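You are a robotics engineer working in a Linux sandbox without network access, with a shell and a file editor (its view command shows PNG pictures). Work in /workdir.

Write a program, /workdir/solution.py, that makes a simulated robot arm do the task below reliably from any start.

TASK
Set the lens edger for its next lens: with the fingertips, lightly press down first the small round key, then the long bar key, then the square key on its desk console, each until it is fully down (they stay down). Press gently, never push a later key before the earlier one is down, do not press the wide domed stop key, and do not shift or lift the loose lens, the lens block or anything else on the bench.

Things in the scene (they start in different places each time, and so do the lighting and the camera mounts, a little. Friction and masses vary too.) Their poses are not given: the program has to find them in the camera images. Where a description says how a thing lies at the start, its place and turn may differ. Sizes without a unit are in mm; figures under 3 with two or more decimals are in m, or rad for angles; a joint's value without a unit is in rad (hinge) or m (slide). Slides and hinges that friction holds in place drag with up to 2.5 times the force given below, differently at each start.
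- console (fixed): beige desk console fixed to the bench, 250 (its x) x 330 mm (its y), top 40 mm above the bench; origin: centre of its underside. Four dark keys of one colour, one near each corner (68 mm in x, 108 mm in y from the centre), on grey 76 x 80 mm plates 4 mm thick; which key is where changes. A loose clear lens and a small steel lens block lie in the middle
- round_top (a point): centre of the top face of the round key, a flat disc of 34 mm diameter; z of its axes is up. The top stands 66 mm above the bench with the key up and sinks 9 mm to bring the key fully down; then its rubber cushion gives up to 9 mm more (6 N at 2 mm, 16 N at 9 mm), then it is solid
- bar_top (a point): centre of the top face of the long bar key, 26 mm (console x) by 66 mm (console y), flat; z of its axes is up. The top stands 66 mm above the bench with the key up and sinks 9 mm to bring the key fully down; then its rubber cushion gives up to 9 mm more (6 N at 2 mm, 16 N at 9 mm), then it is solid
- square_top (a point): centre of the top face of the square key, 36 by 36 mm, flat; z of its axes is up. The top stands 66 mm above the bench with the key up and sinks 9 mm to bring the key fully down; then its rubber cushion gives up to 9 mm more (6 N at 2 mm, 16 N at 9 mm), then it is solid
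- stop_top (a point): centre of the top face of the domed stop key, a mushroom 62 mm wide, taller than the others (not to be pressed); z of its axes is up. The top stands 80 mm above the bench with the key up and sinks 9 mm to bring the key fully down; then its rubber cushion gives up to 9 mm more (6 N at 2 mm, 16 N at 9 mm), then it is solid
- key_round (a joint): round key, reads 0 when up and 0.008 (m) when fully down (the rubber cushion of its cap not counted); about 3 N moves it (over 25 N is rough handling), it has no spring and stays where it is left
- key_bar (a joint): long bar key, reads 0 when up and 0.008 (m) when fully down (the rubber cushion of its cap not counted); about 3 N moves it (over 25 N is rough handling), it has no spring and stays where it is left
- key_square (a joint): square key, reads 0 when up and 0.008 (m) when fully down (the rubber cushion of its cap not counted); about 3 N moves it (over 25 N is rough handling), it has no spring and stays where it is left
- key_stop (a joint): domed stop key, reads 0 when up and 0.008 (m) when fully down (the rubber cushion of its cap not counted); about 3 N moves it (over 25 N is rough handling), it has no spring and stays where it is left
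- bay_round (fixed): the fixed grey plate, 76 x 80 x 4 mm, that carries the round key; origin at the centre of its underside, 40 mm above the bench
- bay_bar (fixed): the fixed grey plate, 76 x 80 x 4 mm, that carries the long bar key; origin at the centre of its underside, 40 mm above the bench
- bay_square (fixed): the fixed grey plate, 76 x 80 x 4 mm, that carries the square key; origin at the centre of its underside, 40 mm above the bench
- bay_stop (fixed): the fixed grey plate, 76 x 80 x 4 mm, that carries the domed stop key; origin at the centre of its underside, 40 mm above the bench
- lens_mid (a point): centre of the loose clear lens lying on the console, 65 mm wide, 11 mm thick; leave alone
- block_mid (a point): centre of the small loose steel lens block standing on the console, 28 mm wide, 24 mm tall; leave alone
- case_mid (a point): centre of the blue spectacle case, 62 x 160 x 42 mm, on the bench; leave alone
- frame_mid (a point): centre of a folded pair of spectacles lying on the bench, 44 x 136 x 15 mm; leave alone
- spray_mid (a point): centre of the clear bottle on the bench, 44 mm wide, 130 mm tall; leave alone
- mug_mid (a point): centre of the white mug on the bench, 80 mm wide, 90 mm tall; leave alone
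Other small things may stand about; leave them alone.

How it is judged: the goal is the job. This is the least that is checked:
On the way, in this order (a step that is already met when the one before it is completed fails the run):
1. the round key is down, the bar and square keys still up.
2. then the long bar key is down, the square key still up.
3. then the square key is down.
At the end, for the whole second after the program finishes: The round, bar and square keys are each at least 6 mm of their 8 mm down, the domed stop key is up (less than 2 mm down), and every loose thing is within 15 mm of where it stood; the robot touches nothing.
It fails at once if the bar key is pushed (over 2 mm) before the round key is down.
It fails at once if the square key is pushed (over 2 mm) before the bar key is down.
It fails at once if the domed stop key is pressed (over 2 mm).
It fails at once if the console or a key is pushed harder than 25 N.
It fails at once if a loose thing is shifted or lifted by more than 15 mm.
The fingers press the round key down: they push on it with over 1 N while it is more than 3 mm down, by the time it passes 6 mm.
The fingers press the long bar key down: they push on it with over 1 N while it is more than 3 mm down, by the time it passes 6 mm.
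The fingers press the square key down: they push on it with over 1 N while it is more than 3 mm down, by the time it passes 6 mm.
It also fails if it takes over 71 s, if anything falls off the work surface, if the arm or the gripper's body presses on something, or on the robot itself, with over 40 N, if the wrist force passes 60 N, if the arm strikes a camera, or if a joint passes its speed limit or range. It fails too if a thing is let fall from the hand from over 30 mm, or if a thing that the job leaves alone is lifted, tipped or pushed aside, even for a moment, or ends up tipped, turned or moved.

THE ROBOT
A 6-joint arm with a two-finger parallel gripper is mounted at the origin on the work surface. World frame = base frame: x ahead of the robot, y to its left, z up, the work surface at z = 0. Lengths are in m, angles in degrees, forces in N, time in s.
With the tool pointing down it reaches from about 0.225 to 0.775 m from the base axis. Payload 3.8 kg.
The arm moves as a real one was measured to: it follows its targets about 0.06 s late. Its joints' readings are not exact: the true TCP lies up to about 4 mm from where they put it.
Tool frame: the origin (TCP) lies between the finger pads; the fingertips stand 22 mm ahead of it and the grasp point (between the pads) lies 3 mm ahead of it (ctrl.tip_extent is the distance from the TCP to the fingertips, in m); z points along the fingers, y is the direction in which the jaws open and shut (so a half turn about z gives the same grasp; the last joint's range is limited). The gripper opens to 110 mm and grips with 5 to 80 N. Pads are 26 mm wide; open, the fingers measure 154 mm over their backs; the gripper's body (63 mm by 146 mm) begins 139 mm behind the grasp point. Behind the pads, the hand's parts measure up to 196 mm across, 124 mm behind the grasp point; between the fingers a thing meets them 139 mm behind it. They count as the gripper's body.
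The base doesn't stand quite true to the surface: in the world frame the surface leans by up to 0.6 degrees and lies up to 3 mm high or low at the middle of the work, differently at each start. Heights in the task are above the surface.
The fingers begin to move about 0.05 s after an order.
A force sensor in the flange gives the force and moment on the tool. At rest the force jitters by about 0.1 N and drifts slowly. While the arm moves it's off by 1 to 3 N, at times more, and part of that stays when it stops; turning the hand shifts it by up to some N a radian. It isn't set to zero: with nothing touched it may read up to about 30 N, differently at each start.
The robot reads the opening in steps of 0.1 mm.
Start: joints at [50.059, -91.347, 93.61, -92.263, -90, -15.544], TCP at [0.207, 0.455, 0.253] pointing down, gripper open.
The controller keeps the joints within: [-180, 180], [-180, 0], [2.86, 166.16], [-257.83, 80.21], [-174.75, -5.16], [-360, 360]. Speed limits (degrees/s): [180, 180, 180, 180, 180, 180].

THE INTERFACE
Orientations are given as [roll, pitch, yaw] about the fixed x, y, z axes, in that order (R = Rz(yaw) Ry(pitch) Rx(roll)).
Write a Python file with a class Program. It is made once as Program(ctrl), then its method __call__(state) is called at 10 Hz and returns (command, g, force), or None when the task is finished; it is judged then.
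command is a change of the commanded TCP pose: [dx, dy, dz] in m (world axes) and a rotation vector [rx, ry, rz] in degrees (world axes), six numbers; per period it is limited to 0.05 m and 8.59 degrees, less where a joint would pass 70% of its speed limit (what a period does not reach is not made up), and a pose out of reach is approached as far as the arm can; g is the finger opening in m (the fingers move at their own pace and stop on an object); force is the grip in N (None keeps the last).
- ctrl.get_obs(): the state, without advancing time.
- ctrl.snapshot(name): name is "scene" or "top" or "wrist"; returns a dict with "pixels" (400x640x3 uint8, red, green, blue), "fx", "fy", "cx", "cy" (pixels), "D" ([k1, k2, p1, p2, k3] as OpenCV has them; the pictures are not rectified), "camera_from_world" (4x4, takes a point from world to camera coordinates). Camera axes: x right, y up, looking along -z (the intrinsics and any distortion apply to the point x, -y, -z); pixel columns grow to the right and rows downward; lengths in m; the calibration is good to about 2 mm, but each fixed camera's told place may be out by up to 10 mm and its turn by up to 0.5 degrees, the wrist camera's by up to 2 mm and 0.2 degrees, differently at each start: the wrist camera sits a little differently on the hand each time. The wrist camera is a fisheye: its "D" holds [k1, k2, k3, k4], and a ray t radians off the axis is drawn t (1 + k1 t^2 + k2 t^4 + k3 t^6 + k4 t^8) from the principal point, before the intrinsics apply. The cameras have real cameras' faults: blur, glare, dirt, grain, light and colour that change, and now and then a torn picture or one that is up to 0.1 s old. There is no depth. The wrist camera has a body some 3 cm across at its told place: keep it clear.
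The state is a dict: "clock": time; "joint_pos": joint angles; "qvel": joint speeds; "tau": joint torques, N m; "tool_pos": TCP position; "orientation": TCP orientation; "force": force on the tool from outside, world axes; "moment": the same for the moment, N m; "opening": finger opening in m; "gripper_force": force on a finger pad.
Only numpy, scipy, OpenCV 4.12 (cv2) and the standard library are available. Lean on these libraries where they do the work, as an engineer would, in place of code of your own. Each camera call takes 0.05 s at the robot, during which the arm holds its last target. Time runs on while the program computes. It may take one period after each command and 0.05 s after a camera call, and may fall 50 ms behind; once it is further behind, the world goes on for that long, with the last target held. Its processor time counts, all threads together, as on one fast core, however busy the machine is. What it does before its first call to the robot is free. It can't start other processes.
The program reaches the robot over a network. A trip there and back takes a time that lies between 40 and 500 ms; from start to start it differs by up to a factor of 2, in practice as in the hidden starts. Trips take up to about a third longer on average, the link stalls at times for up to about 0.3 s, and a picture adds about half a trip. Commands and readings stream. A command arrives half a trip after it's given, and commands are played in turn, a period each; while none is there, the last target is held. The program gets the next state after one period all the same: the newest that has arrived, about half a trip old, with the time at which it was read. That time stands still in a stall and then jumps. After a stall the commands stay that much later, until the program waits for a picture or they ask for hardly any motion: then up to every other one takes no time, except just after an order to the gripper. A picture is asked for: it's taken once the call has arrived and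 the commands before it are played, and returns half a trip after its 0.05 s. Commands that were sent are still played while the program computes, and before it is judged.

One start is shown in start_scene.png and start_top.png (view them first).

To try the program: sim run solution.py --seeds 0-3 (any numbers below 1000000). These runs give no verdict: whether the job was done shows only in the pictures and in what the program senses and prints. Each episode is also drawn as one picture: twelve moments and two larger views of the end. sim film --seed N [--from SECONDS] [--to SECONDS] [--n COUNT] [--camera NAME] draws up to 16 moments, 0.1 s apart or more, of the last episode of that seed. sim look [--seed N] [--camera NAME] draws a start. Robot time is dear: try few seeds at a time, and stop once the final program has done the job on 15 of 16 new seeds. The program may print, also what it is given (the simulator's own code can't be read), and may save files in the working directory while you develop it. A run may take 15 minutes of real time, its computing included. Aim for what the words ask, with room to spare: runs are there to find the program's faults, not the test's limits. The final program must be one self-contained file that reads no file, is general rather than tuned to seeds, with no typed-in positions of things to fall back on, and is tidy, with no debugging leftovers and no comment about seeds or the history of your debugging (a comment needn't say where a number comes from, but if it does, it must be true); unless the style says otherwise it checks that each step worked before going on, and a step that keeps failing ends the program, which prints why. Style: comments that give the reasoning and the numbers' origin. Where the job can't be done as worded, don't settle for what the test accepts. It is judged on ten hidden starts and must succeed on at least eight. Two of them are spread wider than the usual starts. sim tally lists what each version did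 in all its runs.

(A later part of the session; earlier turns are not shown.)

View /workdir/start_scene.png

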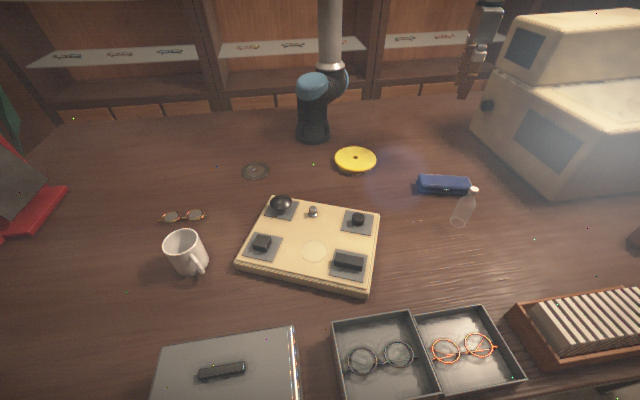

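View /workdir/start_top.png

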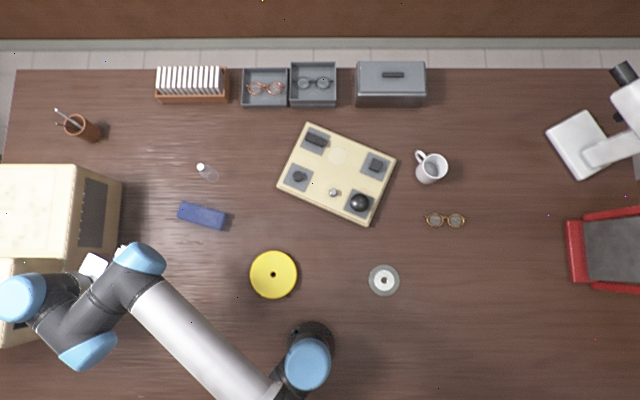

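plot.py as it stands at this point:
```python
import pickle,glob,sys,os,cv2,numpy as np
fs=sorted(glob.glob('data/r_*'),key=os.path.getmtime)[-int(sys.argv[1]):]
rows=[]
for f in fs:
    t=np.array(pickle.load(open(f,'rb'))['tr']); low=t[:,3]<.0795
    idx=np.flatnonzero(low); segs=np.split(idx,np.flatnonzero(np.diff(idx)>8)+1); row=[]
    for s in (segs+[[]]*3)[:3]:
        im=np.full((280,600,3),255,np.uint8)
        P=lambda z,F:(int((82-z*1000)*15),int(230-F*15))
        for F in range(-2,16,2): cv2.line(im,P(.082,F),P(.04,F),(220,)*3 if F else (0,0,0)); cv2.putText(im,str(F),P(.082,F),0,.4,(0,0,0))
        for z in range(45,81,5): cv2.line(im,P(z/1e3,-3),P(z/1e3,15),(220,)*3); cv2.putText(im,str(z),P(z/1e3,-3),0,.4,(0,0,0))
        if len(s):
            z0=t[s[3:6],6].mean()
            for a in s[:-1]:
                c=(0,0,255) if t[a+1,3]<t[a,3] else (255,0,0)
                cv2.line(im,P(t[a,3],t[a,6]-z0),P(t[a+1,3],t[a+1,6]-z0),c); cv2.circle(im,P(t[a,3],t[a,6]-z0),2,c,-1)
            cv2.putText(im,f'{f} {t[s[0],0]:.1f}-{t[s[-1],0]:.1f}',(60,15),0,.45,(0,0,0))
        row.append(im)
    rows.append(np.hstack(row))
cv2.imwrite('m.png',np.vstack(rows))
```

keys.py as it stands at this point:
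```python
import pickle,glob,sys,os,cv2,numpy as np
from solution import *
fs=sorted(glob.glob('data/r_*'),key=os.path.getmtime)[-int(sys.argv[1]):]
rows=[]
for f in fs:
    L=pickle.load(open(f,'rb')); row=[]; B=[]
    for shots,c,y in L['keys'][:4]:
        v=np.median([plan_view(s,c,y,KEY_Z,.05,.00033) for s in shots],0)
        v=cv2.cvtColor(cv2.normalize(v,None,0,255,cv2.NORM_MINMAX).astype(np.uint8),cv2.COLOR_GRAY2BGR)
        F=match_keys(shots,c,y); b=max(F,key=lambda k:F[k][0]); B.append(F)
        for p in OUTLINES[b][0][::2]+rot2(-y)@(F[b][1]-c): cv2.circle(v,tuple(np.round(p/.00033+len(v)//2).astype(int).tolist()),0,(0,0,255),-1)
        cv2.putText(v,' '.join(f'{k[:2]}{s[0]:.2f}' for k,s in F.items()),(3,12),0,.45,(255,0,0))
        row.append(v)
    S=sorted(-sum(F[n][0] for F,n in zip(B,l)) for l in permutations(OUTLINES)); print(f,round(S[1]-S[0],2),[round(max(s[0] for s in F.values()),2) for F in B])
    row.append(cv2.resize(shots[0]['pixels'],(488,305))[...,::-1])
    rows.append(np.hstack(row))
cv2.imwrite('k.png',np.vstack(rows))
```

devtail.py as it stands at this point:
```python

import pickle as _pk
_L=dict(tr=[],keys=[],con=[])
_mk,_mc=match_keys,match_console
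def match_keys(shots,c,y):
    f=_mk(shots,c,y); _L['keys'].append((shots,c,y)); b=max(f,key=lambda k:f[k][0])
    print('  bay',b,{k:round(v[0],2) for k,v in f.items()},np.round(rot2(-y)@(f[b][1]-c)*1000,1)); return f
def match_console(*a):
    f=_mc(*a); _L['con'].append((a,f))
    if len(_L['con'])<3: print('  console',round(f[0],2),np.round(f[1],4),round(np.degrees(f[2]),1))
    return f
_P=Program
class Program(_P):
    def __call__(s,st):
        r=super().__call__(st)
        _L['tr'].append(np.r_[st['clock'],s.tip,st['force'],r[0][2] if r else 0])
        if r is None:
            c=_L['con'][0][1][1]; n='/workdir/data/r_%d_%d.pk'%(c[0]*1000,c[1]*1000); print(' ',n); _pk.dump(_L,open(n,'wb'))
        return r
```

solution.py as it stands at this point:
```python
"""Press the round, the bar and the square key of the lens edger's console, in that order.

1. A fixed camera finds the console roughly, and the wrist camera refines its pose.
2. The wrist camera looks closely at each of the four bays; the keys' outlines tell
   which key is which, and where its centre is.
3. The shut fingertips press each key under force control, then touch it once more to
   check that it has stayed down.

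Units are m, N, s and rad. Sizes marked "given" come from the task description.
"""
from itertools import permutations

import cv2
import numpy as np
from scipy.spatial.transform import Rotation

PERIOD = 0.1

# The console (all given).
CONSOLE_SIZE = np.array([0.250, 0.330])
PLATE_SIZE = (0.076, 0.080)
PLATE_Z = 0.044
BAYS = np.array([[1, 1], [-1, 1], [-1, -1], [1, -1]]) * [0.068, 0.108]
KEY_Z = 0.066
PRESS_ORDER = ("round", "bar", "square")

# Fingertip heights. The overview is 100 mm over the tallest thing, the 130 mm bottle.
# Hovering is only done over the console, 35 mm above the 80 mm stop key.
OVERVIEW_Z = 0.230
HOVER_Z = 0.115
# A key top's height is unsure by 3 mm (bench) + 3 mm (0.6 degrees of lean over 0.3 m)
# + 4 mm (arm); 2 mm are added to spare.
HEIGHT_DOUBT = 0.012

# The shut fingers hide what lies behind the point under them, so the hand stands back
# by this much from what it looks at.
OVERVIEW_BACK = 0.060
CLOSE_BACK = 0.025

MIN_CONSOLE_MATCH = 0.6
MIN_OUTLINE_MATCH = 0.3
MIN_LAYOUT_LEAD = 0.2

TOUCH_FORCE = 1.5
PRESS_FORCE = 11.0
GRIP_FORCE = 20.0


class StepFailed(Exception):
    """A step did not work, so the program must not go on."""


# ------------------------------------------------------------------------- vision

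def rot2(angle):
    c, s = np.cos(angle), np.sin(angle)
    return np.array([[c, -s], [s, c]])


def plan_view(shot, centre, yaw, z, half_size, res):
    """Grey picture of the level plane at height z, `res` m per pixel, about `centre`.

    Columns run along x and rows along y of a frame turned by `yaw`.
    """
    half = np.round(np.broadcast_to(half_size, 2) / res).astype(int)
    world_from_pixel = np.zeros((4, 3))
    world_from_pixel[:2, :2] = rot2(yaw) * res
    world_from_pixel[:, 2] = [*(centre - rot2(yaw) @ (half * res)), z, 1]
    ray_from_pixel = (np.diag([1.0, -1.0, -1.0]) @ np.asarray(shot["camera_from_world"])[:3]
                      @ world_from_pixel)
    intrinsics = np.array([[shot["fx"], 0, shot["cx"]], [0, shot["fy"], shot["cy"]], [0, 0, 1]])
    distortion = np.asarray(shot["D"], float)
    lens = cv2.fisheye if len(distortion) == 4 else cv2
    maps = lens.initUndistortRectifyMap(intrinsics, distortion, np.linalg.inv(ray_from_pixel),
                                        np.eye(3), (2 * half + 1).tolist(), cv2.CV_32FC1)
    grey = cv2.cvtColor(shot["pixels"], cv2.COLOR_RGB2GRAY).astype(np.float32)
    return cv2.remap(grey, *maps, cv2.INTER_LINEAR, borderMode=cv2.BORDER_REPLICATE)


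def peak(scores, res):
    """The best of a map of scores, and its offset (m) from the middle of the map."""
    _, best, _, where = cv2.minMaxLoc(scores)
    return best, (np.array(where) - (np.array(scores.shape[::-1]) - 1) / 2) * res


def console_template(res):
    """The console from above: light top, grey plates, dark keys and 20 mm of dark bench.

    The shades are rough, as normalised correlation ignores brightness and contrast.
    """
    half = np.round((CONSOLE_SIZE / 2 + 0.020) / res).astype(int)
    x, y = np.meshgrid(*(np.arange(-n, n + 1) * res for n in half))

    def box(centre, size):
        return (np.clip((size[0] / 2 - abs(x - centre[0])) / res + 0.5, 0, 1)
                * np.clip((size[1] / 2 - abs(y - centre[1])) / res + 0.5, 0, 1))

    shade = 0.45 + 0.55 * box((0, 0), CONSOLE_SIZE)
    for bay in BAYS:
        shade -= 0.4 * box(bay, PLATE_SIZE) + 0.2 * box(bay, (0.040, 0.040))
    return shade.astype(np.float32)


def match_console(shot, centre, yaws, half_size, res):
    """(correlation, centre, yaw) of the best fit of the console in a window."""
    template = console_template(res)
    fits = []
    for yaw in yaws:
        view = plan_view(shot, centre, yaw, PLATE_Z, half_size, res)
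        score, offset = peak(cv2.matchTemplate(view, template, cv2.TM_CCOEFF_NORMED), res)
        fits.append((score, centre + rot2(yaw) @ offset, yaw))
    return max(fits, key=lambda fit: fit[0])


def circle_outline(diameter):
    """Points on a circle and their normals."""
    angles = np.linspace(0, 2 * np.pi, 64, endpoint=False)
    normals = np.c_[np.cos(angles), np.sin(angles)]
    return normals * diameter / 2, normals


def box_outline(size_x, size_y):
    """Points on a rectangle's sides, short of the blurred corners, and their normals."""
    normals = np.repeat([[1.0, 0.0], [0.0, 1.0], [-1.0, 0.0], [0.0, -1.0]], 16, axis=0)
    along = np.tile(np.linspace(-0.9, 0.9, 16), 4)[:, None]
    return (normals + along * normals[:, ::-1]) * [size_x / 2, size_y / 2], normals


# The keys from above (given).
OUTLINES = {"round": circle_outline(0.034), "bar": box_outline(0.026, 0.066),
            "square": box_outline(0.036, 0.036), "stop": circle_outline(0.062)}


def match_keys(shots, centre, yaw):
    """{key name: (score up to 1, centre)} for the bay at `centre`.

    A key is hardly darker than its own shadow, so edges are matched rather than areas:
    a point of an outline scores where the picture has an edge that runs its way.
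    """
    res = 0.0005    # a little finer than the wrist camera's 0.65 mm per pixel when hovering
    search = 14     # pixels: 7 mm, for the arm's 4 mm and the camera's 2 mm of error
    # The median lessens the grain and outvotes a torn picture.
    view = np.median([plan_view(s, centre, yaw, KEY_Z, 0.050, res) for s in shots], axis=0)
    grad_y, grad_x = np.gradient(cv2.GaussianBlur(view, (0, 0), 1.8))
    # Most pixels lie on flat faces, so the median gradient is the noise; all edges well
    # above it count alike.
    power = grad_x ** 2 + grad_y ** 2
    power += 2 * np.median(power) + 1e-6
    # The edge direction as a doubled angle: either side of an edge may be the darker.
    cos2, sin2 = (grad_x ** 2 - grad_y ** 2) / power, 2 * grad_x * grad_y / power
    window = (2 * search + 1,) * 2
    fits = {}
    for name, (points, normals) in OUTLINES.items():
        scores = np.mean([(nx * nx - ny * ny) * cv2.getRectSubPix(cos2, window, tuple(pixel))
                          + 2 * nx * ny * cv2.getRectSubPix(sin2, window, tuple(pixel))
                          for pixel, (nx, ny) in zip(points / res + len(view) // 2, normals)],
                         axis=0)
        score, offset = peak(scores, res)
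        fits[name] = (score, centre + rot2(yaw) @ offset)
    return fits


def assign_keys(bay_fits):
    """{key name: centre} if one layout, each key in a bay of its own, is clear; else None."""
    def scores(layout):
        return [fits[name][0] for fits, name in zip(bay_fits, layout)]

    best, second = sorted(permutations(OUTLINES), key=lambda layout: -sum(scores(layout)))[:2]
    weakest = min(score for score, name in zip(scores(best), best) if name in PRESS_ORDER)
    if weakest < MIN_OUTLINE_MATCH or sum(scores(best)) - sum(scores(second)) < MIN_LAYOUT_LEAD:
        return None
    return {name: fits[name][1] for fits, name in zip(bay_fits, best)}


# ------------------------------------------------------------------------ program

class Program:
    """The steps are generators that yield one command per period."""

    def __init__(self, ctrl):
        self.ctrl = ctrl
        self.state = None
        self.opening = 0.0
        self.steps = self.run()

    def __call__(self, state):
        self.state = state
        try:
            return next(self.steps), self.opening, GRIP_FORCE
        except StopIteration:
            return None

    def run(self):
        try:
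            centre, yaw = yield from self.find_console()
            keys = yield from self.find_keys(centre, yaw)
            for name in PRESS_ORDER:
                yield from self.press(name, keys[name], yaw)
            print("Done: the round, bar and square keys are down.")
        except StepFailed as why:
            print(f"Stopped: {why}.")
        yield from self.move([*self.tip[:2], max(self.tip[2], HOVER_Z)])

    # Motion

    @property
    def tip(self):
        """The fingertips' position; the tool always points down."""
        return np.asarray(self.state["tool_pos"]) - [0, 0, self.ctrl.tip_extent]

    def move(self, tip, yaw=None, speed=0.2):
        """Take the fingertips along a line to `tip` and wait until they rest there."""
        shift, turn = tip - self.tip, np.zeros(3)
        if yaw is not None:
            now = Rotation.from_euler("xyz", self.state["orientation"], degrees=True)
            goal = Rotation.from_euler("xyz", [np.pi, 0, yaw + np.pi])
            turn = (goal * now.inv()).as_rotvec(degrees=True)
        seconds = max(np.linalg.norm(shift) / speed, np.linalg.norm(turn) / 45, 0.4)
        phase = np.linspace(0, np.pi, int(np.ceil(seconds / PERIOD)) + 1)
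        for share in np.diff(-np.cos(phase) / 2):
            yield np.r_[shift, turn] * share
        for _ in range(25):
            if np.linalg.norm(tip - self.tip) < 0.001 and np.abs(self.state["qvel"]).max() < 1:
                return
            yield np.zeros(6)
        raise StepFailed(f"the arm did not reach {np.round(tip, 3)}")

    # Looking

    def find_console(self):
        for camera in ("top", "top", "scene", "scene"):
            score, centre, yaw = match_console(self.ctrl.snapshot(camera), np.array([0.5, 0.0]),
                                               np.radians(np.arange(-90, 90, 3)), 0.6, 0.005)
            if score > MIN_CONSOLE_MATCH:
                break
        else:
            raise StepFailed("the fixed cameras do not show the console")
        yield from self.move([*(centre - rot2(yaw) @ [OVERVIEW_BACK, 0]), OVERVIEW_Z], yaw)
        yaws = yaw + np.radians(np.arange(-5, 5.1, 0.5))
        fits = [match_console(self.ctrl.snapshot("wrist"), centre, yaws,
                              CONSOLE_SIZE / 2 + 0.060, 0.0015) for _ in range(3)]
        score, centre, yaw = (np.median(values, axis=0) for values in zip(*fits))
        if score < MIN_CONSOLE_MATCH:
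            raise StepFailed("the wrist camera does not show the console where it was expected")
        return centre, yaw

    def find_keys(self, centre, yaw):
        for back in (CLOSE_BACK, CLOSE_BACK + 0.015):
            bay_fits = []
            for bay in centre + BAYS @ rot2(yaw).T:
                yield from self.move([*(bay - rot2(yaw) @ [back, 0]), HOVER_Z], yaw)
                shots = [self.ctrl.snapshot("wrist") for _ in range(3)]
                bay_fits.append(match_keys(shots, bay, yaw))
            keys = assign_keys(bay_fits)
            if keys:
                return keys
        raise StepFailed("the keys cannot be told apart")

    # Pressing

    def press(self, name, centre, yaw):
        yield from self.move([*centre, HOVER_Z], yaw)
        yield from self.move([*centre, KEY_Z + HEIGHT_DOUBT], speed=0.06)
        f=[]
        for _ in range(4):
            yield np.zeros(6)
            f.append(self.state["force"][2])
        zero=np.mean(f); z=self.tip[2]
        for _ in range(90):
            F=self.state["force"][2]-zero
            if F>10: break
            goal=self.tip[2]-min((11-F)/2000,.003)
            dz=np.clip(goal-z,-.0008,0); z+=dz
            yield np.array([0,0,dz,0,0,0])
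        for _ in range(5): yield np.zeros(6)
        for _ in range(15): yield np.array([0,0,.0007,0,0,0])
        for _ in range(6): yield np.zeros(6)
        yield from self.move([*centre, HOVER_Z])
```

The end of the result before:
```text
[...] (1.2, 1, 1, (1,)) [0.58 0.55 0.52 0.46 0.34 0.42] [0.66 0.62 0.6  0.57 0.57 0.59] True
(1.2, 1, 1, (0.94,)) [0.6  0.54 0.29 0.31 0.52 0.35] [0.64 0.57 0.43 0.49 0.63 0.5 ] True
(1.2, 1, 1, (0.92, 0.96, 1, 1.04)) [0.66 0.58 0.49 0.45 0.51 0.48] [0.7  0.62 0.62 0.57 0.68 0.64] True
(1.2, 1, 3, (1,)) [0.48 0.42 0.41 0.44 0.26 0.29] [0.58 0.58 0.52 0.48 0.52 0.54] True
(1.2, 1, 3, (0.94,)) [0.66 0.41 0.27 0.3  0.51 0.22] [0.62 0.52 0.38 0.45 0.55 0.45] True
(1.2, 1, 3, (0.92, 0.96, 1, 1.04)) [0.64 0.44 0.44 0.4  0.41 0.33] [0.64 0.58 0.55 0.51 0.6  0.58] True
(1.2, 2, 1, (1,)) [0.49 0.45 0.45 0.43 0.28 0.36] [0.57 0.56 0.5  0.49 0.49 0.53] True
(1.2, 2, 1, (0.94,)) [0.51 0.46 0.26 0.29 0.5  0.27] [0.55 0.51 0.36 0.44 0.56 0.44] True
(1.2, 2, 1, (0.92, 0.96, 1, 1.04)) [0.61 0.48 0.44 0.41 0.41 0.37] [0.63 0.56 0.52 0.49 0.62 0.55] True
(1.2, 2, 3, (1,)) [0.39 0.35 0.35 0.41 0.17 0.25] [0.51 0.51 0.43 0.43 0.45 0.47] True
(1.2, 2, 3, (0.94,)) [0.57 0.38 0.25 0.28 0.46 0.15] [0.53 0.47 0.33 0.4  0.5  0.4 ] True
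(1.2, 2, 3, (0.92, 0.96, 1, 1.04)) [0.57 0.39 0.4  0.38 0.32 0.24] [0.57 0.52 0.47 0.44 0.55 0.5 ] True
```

```bash
cd /workdir; cat > ed.py <<'E'
s=open('solution.py').read()
def rep(a,b):
    global s
    assert s.count(a)==1,a
    s=s.replace(a,b)
def span(a,b,new):
    global s
    i=s.index(a); j=s.index(b,i) if b else len(s)
    s=s[:i]+new+s[j:]
rep('''then touch it once more to
   check that it has stayed down.''','''XX''')
rep('''under force control, XX''','''under force control. The key has stayed down if
   they part from it one key travel lower than they met it.''')
rep('KEY_Z = 0.066\n','KEY_Z = 0.066\nKEY_TRAVEL = 0.008\nCUSHION_TRAVEL = 0.009\n')
span('MIN_CONSOLE_MATCH =','\n\nclass StepFailed','''# Least scores to be believed. The console correlates at 0.7 to 0.9, and the rest of the
# bench at about 0.5. The right outline scores about 0.7, and the right layout of keys
# leads the next best by about 0.5.
MIN_CONSOLE_MATCH = 0.57
MIN_OUTLINE_MATCH = 0.35
MIN_LAYOUT_LEAD = 0.15

GRIP_FORCE = 20.0       # only keeps the empty fingers together
TOUCH_FORCE = 1.5       # half of the 3 N that moves the easiest key
# A key drags with up to 2.5 x 3 = 7.5 N, so a force above that comes from its end stop.
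# The second try allows for more sensor error, yet stays short of the cushion's 16 N.
PRESS_FORCES = (9.5, 12.5)
CREEP_STEP = 0.0008     # per period: ten force readings over a key's travel
''')
span('    grad_y, grad_x =','\n\ndef assign_keys','''    grad_y, grad_x = np.gradient(cv2.GaussianBlur(view, (0, 0), 1.2))
    # Most pixels lie on flat faces, so the median gradient is the noise. All edges above
    # it count nearly alike, which keeps the faint ones behind a smudge on the lens.
    power = grad_x ** 2 + grad_y ** 2
    power += 0.5 * np.median(power) + 1e-6
    # The edge direction as a doubled angle: either side of an edge may be the darker.
    cos2, sin2 = (grad_x ** 2 - grad_y ** 2) / power, 2 * grad_x * grad_y / power
    window = (2 * search + 1,) * 2

    def score_map(points, normals):
        return np.mean([(nx * nx - ny * ny) * cv2.getRectSubPix(cos2, window, tuple(pixel))
                        + 2 * nx * ny * cv2.getRectSubPix(sin2, window, tuple(pixel))
                        for pixel, (nx, ny) in zip(points / res + len(view) // 2, normals)],
                       axis=0)

    fits = {}
    for name, (points, normals) in OUTLINES.items():
        # HEIGHT_DOUBT is 4% of the camera's 0.27 m distance, and so of the apparent size.
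        maps = [score_map(points * scale, normals) for scale in (0.96, 1.0, 1.04)]
        score, offset = peak(np.max(maps, axis=0), res)
        fits[name] = (score, centre + rot2(yaw) @ offset)
    return fits
''')
span('def assign_keys','\n    best, second','''def assign_keys(far_fits, close_fits):
    """{key name: centre} if one layout, each key in a bay of its own, is clear; else None.

    Both views vote, as they see a bay through different parts of a possibly dirty lens.
    The centres come from the close view: there the arm errs much as it will when pressing.
    """
    def scores(layout):
        return [(far[name][0] + close[name][0]) / 2
                for far, close, name in zip(far_fits, close_fits, layout)]
''')
rep('zip(bay_fits, best)}\n','''zip(close_fits, best)}


# -------------------------------------------------------------------------- touch

def contact_height(trace, clear_z):
    """The height at which a stroke's (height, force) readings change from loaded to free.

    Above `clear_z` the fingers are known to be free. The sensor's offset changes with the
    motion, so the nearest of those readings give the zero. Adding up the loaded stretches,
    rather than seeking one crossing, keeps a stray reading from counting for much.
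    """
    z, force = np.array(sorted(trace)).T
    loaded = force - np.median(force[z >= min(clear_z, z[-3])][:5]) > TOUCH_FORCE
    return z[0] + (np.diff(z) @ loaded[:-1] + np.diff(z) @ loaded[1:]) / 2
''')
span('class Program',None,'''class Program:
    """The steps are generators that yield one pose command per period."""

    def __init__(self, ctrl):
        self.ctrl = ctrl
        self.state = None
        self.target = None      # where the commands sent so far will put the fingertips
        self.steps = self.run()

    def __call__(self, state):
        self.state = state
        command = next(self.steps, None)
        if command is None:
            return None
        self.target = self.target + command[:3]
        return command, 0.0, GRIP_FORCE

    def run(self):
        self.target = self.tip
        try:
            centre, yaw, overview = yield from self.find_console()
            keys = yield from self.find_keys(centre, yaw, overview)
            for name in PRESS_ORDER:
                yield from self.press(name, keys[name])
            print("Done: the round, bar and square keys are down.")
        except StepFailed as why:
            print(f"Stopped: {why}.")
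            yield from self.glide([0, 0, max(HOVER_Z - self.target[2], 0)])

    # Motion

    @property
    def tip(self):
        """The fingertips' position; the tool always points down."""
        return np.asarray(self.state["tool_pos"]) - [0, 0, self.ctrl.tip_extent]

    @staticmethod
    def glide(shift, turn=(0, 0, 0), speed=0.2):
        """Commands for a straight move that starts and ends softly (`turn` in degrees)."""
        seconds = max(np.linalg.norm(shift) / speed, np.linalg.norm(turn) / 45, 0.4)
        phase = np.linspace(0, np.pi, int(np.ceil(seconds / PERIOD)) + 1)
        for share in np.diff(-np.cos(phase) / 2):
            yield np.r_[shift, turn] * share

    def move(self, tip, yaw=None, speed=0.2):
        """Bring the fingertips to rest at `tip`, with the camera on their `yaw` side."""
        for _ in range(2):
            turn = np.zeros(3)
            if yaw is not None:
                now = Rotation.from_euler("xyz", self.state["orientation"], degrees=True)
                goal = Rotation.from_euler("xyz", [np.pi, 0, yaw + np.pi])
                turn = (goal * now.inv()).as_rotvec(degrees=True)
            yield from self.glide(tip - self.target, turn, speed)
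            for _ in range(20):     # 2 s: twice the slowest trip and a stall together
                if np.linalg.norm(tip - self.tip) < 0.001 and np.abs(self.state["qvel"]).max() < 1:
                    return
                yield np.zeros(6)
            # The controller drops what a period does not reach; go on from where the arm is.
            self.target = self.tip
        raise StepFailed(f"the arm does not reach {np.round(tip, 3)}")

    # Looking

    def wrist_shots(self):
        """Three pictures: the fewest whose median outvotes a bad one."""
        return [self.ctrl.snapshot("wrist") for _ in range(3)]

    def find_console(self):
        """The console's centre and yaw, and wrist pictures that show all of it."""
        # The window covers the arm's reach ahead of it. The console looks the same after
        # a half turn, so half of all yaws are enough.
        for camera in ("top", "top", "scene", "scene"):
            score, centre, yaw = match_console(self.ctrl.snapshot(camera), np.array([0.5, 0.0]),
                                               np.radians(np.arange(-90, 90, 3)), 0.7, 0.005)
            if score > MIN_CONSOLE_MATCH:
                break
        else:
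            raise StepFailed("the fixed cameras do not show the console")
        # That pose may be out by 20 mm and a step of yaw; search about twice as far.
        yaws = yaw + np.radians(np.arange(-5, 5.1, 0.5))
        for back in OVERVIEW_BACK:
            yield from self.move([*(centre - rot2(yaw) @ [back, 0]), OVERVIEW_Z], yaw)
            shots = self.wrist_shots()
            fits = [match_console(s, centre, yaws, CONSOLE_SIZE / 2 + 0.060, 0.0015) for s in shots]
            score, fine_centre, fine_yaw = (np.median(values, axis=0) for values in zip(*fits))
            if score > MIN_CONSOLE_MATCH:
                return fine_centre, fine_yaw, shots
        raise StepFailed("the wrist camera does not show the console where it was expected")

    def find_keys(self, centre, yaw, overview):
        """{key name: centre of its top}."""
        bays = centre + BAYS @ rot2(yaw).T
        far_fits = [match_keys(overview, bay, yaw) for bay in bays]
        for back in CLOSE_BACK:
            close_fits = []
            for bay in bays:
                yield from self.move([*(bay - rot2(yaw) @ [back, 0]), HOVER_Z], yaw)
                close_fits.append(match_keys(self.wrist_shots(), bay, yaw))
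            keys = assign_keys(far_fits, close_fits)
            if keys:
                return keys
        raise StepFailed("the keys cannot be told apart")

    # Pressing

    def press(self, name, centre):
        """Press one key fully down, check that it stays there, and return to hovering."""
        yield from self.move([*centre, HOVER_Z])
        highest, lowest = KEY_Z + HEIGHT_DOUBT, KEY_Z - HEIGHT_DOUBT
        top_before = None
        for force in PRESS_FORCES:
            yield from self.move([*centre, highest], speed=0.06)
            way_down = yield from self.push(name, force, lowest)
            way_up = yield from self.release()
            top_after = contact_height(way_up, min(way_up)[0] + CUSHION_TRAVEL)
            if top_before is None:
                top_before = contact_height(way_down, top_after + KEY_TRAVEL + 0.002)
            sunk = top_before - top_after
            # Each of the two heights is good to about half a creep step.
            if sunk > KEY_TRAVEL - 0.001:
                print(f"The {name} key is down: it sank {sunk * 1000:.1f} mm.")
                yield from self.move([*centre, HOVER_Z], speed=0.1)
                return
            highest, lowest = top_after + 0.004, top_after - 0.004
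        raise StepFailed(f"the {name} key sank only {sunk * 1000:.1f} mm")

    def push(self, name, force, lowest):
        """Creep down until `force` is felt, and return the (height, force) readings.

        Gives up, well above the hard plate, if nothing has been felt by height `lowest`.
        """
        trace = []
        for _ in range(4):
            yield from self.creep(0.0, trace)
        zero = np.median([reading for _, reading in trace])
        touched = False
        for _ in range(120):        # three times what the longest stroke, 30 mm, needs
            z, load = trace[-1][0], trace[-1][1] - zero
            if load > force:
                return trace
            touched = touched or load > TOUCH_FORCE
            if z < lowest and not touched:
                raise StepFailed(f"the fingers did not meet the {name} key")
            # Readings come late, so the target only leads the last one by as much as would
            # end 2.5 N over `force` at 2 N/mm (the cushion averages 16 N / 9 mm). This
            # bounds the force whatever the delay, and through a stall too.
            deepest = z - (force + 2.5 - load) / 2000
            yield from self.creep(np.clip(deepest - self.target[2], -CREEP_STEP, 0), trace)
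        raise StepFailed(f"the {name} key did not come to its end stop")

    def release(self):
        """Creep up to 2 mm clear of the cushion, and return the (height, force) readings."""
        trace = []
        clear = self.target[2] + CUSHION_TRAVEL + 0.002
        for _ in range(40):
            yield from self.creep(CREEP_STEP, trace)
            if self.tip[2] > clear:
                return trace
        raise StepFailed("the arm does not rise from the key")

    def creep(self, dz, trace):
        """One period of vertical motion; notes the height and force read after it."""
        yield np.array([0, 0, dz, 0, 0, 0])
        trace.append((self.tip[2], self.state["force"][2]))
''')
rep('''# by this much from what it looks at.
OVERVIEW_BACK = 0.060
CLOSE_BACK = 0.025''','''# from what it looks at. A second try stands further back, to shift glare and dirt.
OVERVIEW_BACK = (0.060, 0.080)
CLOSE_BACK = (0.030, 0.050)''')
open('solution.py','w').write(s)
d=open('devtail.py').read()
d=d.replace("""_L['keys'].append((shots,c,y)); b=max(f,key=lambda k:f[k][0])
    print('  bay',b,{k:round(v[0],2) for k,v in f.items()},np.round(rot2(-y)@(f[b][1]-c)*1000,1)); return f""","""_L['n']=_L.get('n',0)+1
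    if _L['n']>4: _L['keys'].append((shots,c,y))
    return f
_ak=assign_keys
def assign_keys(*V):
    for B in V:
        S=sorted((-sum(F[n][0] for F,n in zip(B,l)),l) for l in permutations(OUTLINES))
        print('  ',S[0][1],'lead %.2f'%(S[1][0]-S[0][0]),[round(F[n][0],2) for F,n in zip(B,S[0][1])],[round(float(np.linalg.norm(F[n][1]-k[1]))*1000,1) for F,n,k in zip(B,S[0][1],_L['keys'])])
    return _ak(*V)""")
open('devtail.py','w').write(d)
E
python3 ed.py; cat solution.py devtail.py > dev.py; sim run dev.py --seeds 10-15; python3 plot.py 6; python3 keys.py 6
```

View /workdir/k.png

View /workdir/m.png

```text
seed 10: ran (42.49 s, 0.33 s of it while the program computed)
  peaks (forces smoothed over 0.04 s; joint_speed as a share of its limit): {'wrist_N': 11.06, 'joint_speed': 0.27}
  printed:
      console 0.91 [ 0.5649 -0.0034] -3.0
      console 0.77 [0.568 0.001] -1.5
       ('round', 'bar', 'stop', 'square') lead 0.61 [0.83, 0.83, 0.94, 0.83] [5.4, 1.5, 3.0, 4.5]
       ('round', 'bar', 'stop', 'square') lead 0.53 [0.81, 0.89, 0.93, 0.85] [1.1, 2.1, 4.6, 3.4]
    The round key is down: it sank 8.8 mm.
    The bar key is down: it sank 8.2 mm.
    The square key is down: it sank 7.9 mm.
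    Done: the round, bar and square keys are down.
      /workdir/data/r_564_-3.pk
seed 11: ran (44.48 s, 0.29 s of it while the program computed)
  peaks (forces smoothed over 0.04 s; joint_speed as a share of its limit): {'wrist_N': 11.08, 'joint_speed': 0.26}
  printed:
      console 0.73 [ 0.507  -0.0899] -15.0
      console 0.71 [ 0.5223 -0.0906] -14.0
       ('round', 'square', 'bar', 'stop') lead 0.55 [0.8, 0.74, 0.82, 0.95] [5.8, 3.2, 6.5, 6.5]
       ('round', 'square', 'bar', 'stop') lead 0.61 [0.7, 0.8, 0.86, 0.9] [0.5, 2.5, 6.3, 6.2]
    The round key is down: it sank 7.4 mm.
    The bar key is down: it sank 7.9 mm.
    The square key is down: it sank 7.8 mm.
    Done: the round, bar and square keys are down.
      /workdir/data/r_506_-89.pk
seed 12: ran (41.23 s, 0.38 s of it while the program computed)
  peaks (forces smoothed over 0.04 s; joint_speed as a share of its limit): {'wrist_N': 11.44, 'joint_speed': 0.23}
  printed:
      console 0.89 [0.4657 0.2011] 21.0
      console 0.73 [0.4696 0.1995] 23.5
       ('stop', 'bar', 'square', 'round') lead 0.48 [0.91, 0.81, 0.71, 0.78] [1.8, 2.0, 4.3, 3.8]
       ('stop', 'bar', 'square', 'round') lead 0.49 [0.88, 0.82, 0.63, 0.71] [2.1, 1.5, 4.5, 3.2]
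    The round key is down: it sank 8.1 mm.
    The bar key is down: it sank 7.5 mm.
    The square key is down: it sank 8.4 mm.
    Done: the round, bar and square keys are down.
      /workdir/data/r_465_201.pk
seed 13: ran (42.73 s, 0.38 s of it while the program computed)
  peaks (forces smoothed over 0.04 s; joint_speed as a share of its limit): {'wrist_N': 11.11, 'joint_speed': 0.24}
  printed:
      console 0.92 [0.5875 0.1164] -21.0
      console 0.76 [0.5792 0.1066] -20.0
       ('square', 'stop', 'round', 'bar') lead 0.53 [0.78, 0.95, 0.85, 0.88] [2.5, 0.5, 1.1, 4.1]
       ('square', 'stop', 'round', 'bar') lead 0.58 [0.82, 0.95, 0.79, 0.85] [2.1, 1.6, 2.7, 1.0]
    The round key is down: it sank 8.0 mm.
    The bar key is down: it sank 8.1 mm.
    The square key is down: it sank 8.0 mm.
    Done: the round, bar and square keys are down.
      /workdir/data/r_587_116.pk
seed 14: ran (40.92 s, 0.47 s of it while the program computed)
  peaks (forces smoothed over 0.04 s; joint_speed as a share of its limit): {'wrist_N': 11.05, 'joint_speed': 0.26}
  printed:
      console 0.85 [ 0.5223 -0.0251] 15.0
      console 0.66 [ 0.5298 -0.0355] 15.5
       ('round', 'square', 'stop', 'bar') lead 0.57 [0.78, 0.69, 0.85, 0.9] [3.0, 4.0, 3.5, 3.2]
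       ('round', 'square', 'stop', 'bar') lead 0.59 [0.85, 0.8, 0.85, 0.84] [2.1, 2.7, 5.5, 5.7]
    The round key is down: it sank 7.4 mm.
    The bar key is down: it sank 8.0 mm.
    The square key is down: it sank 8.1 mm.
    Done: the round, bar and square keys are down.
      /workdir/data/r_522_-25.pk
seed 15: ran (42.92 s, 0.26 s of it while the program computed)
  peaks (forces smoothed over 0.04 s; joint_speed as a share of its limit): {'wrist_N': 10.6, 'joint_speed': 0.26}
  printed:
      console 0.91 [0.5765 0.026 ] -3.0
      console 0.7 [0.578 0.026] -3.0
       ('square', 'round', 'stop', 'bar') lead 0.49 [0.82, 0.78, 0.87, 0.92] [1.6, 3.2, 2.0, 1.6]
       ('square', 'round', 'stop', 'bar') lead 0.56 [0.88, 0.82, 0.93, 0.92] [0.7, 2.0, 1.8, 2.5]
    The round key is down: it sank 7.7 mm.
    The bar key is down: it sank 8.0 mm.
    The square key is down: it sank 8.7 mm.
    Done: the round, bar and square keys are down.
      /workdir/data/r_576_26.pk
seed 10 drawn, picture: /workdir/pics/film_13_10.png
seed 11 drawn, picture: /workdir/pics/film_13_11.png
seed 12 drawn, picture: /workdir/pics/film_13_12.png
seed 13 drawn, picture: /workdir/pics/film_13_13.png
seed 14 drawn, picture: /workdir/pics/film_13_14.png
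seed 15 drawn, picture: /workdir/pics/film_13_15.png
6 run
data/r_465_201.pk 0.49 [0.88, 0.82, 0.63, 0.71]
data/r_506_-89.pk 0.61 [0.7, 0.8, 0.86, 0.9]
data/r_564_-3.pk 0.53 [0.81, 0.89, 0.93, 0.85]
data/r_587_116.pk 0.58 [0.82, 0.95, 0.79, 0.85]
data/r_522_-25.pk 0.59 [0.85, 0.8, 0.85, 0.84]
data/r_576_26.pk 0.56 [0.88, 0.82, 0.93, 0.92]
```

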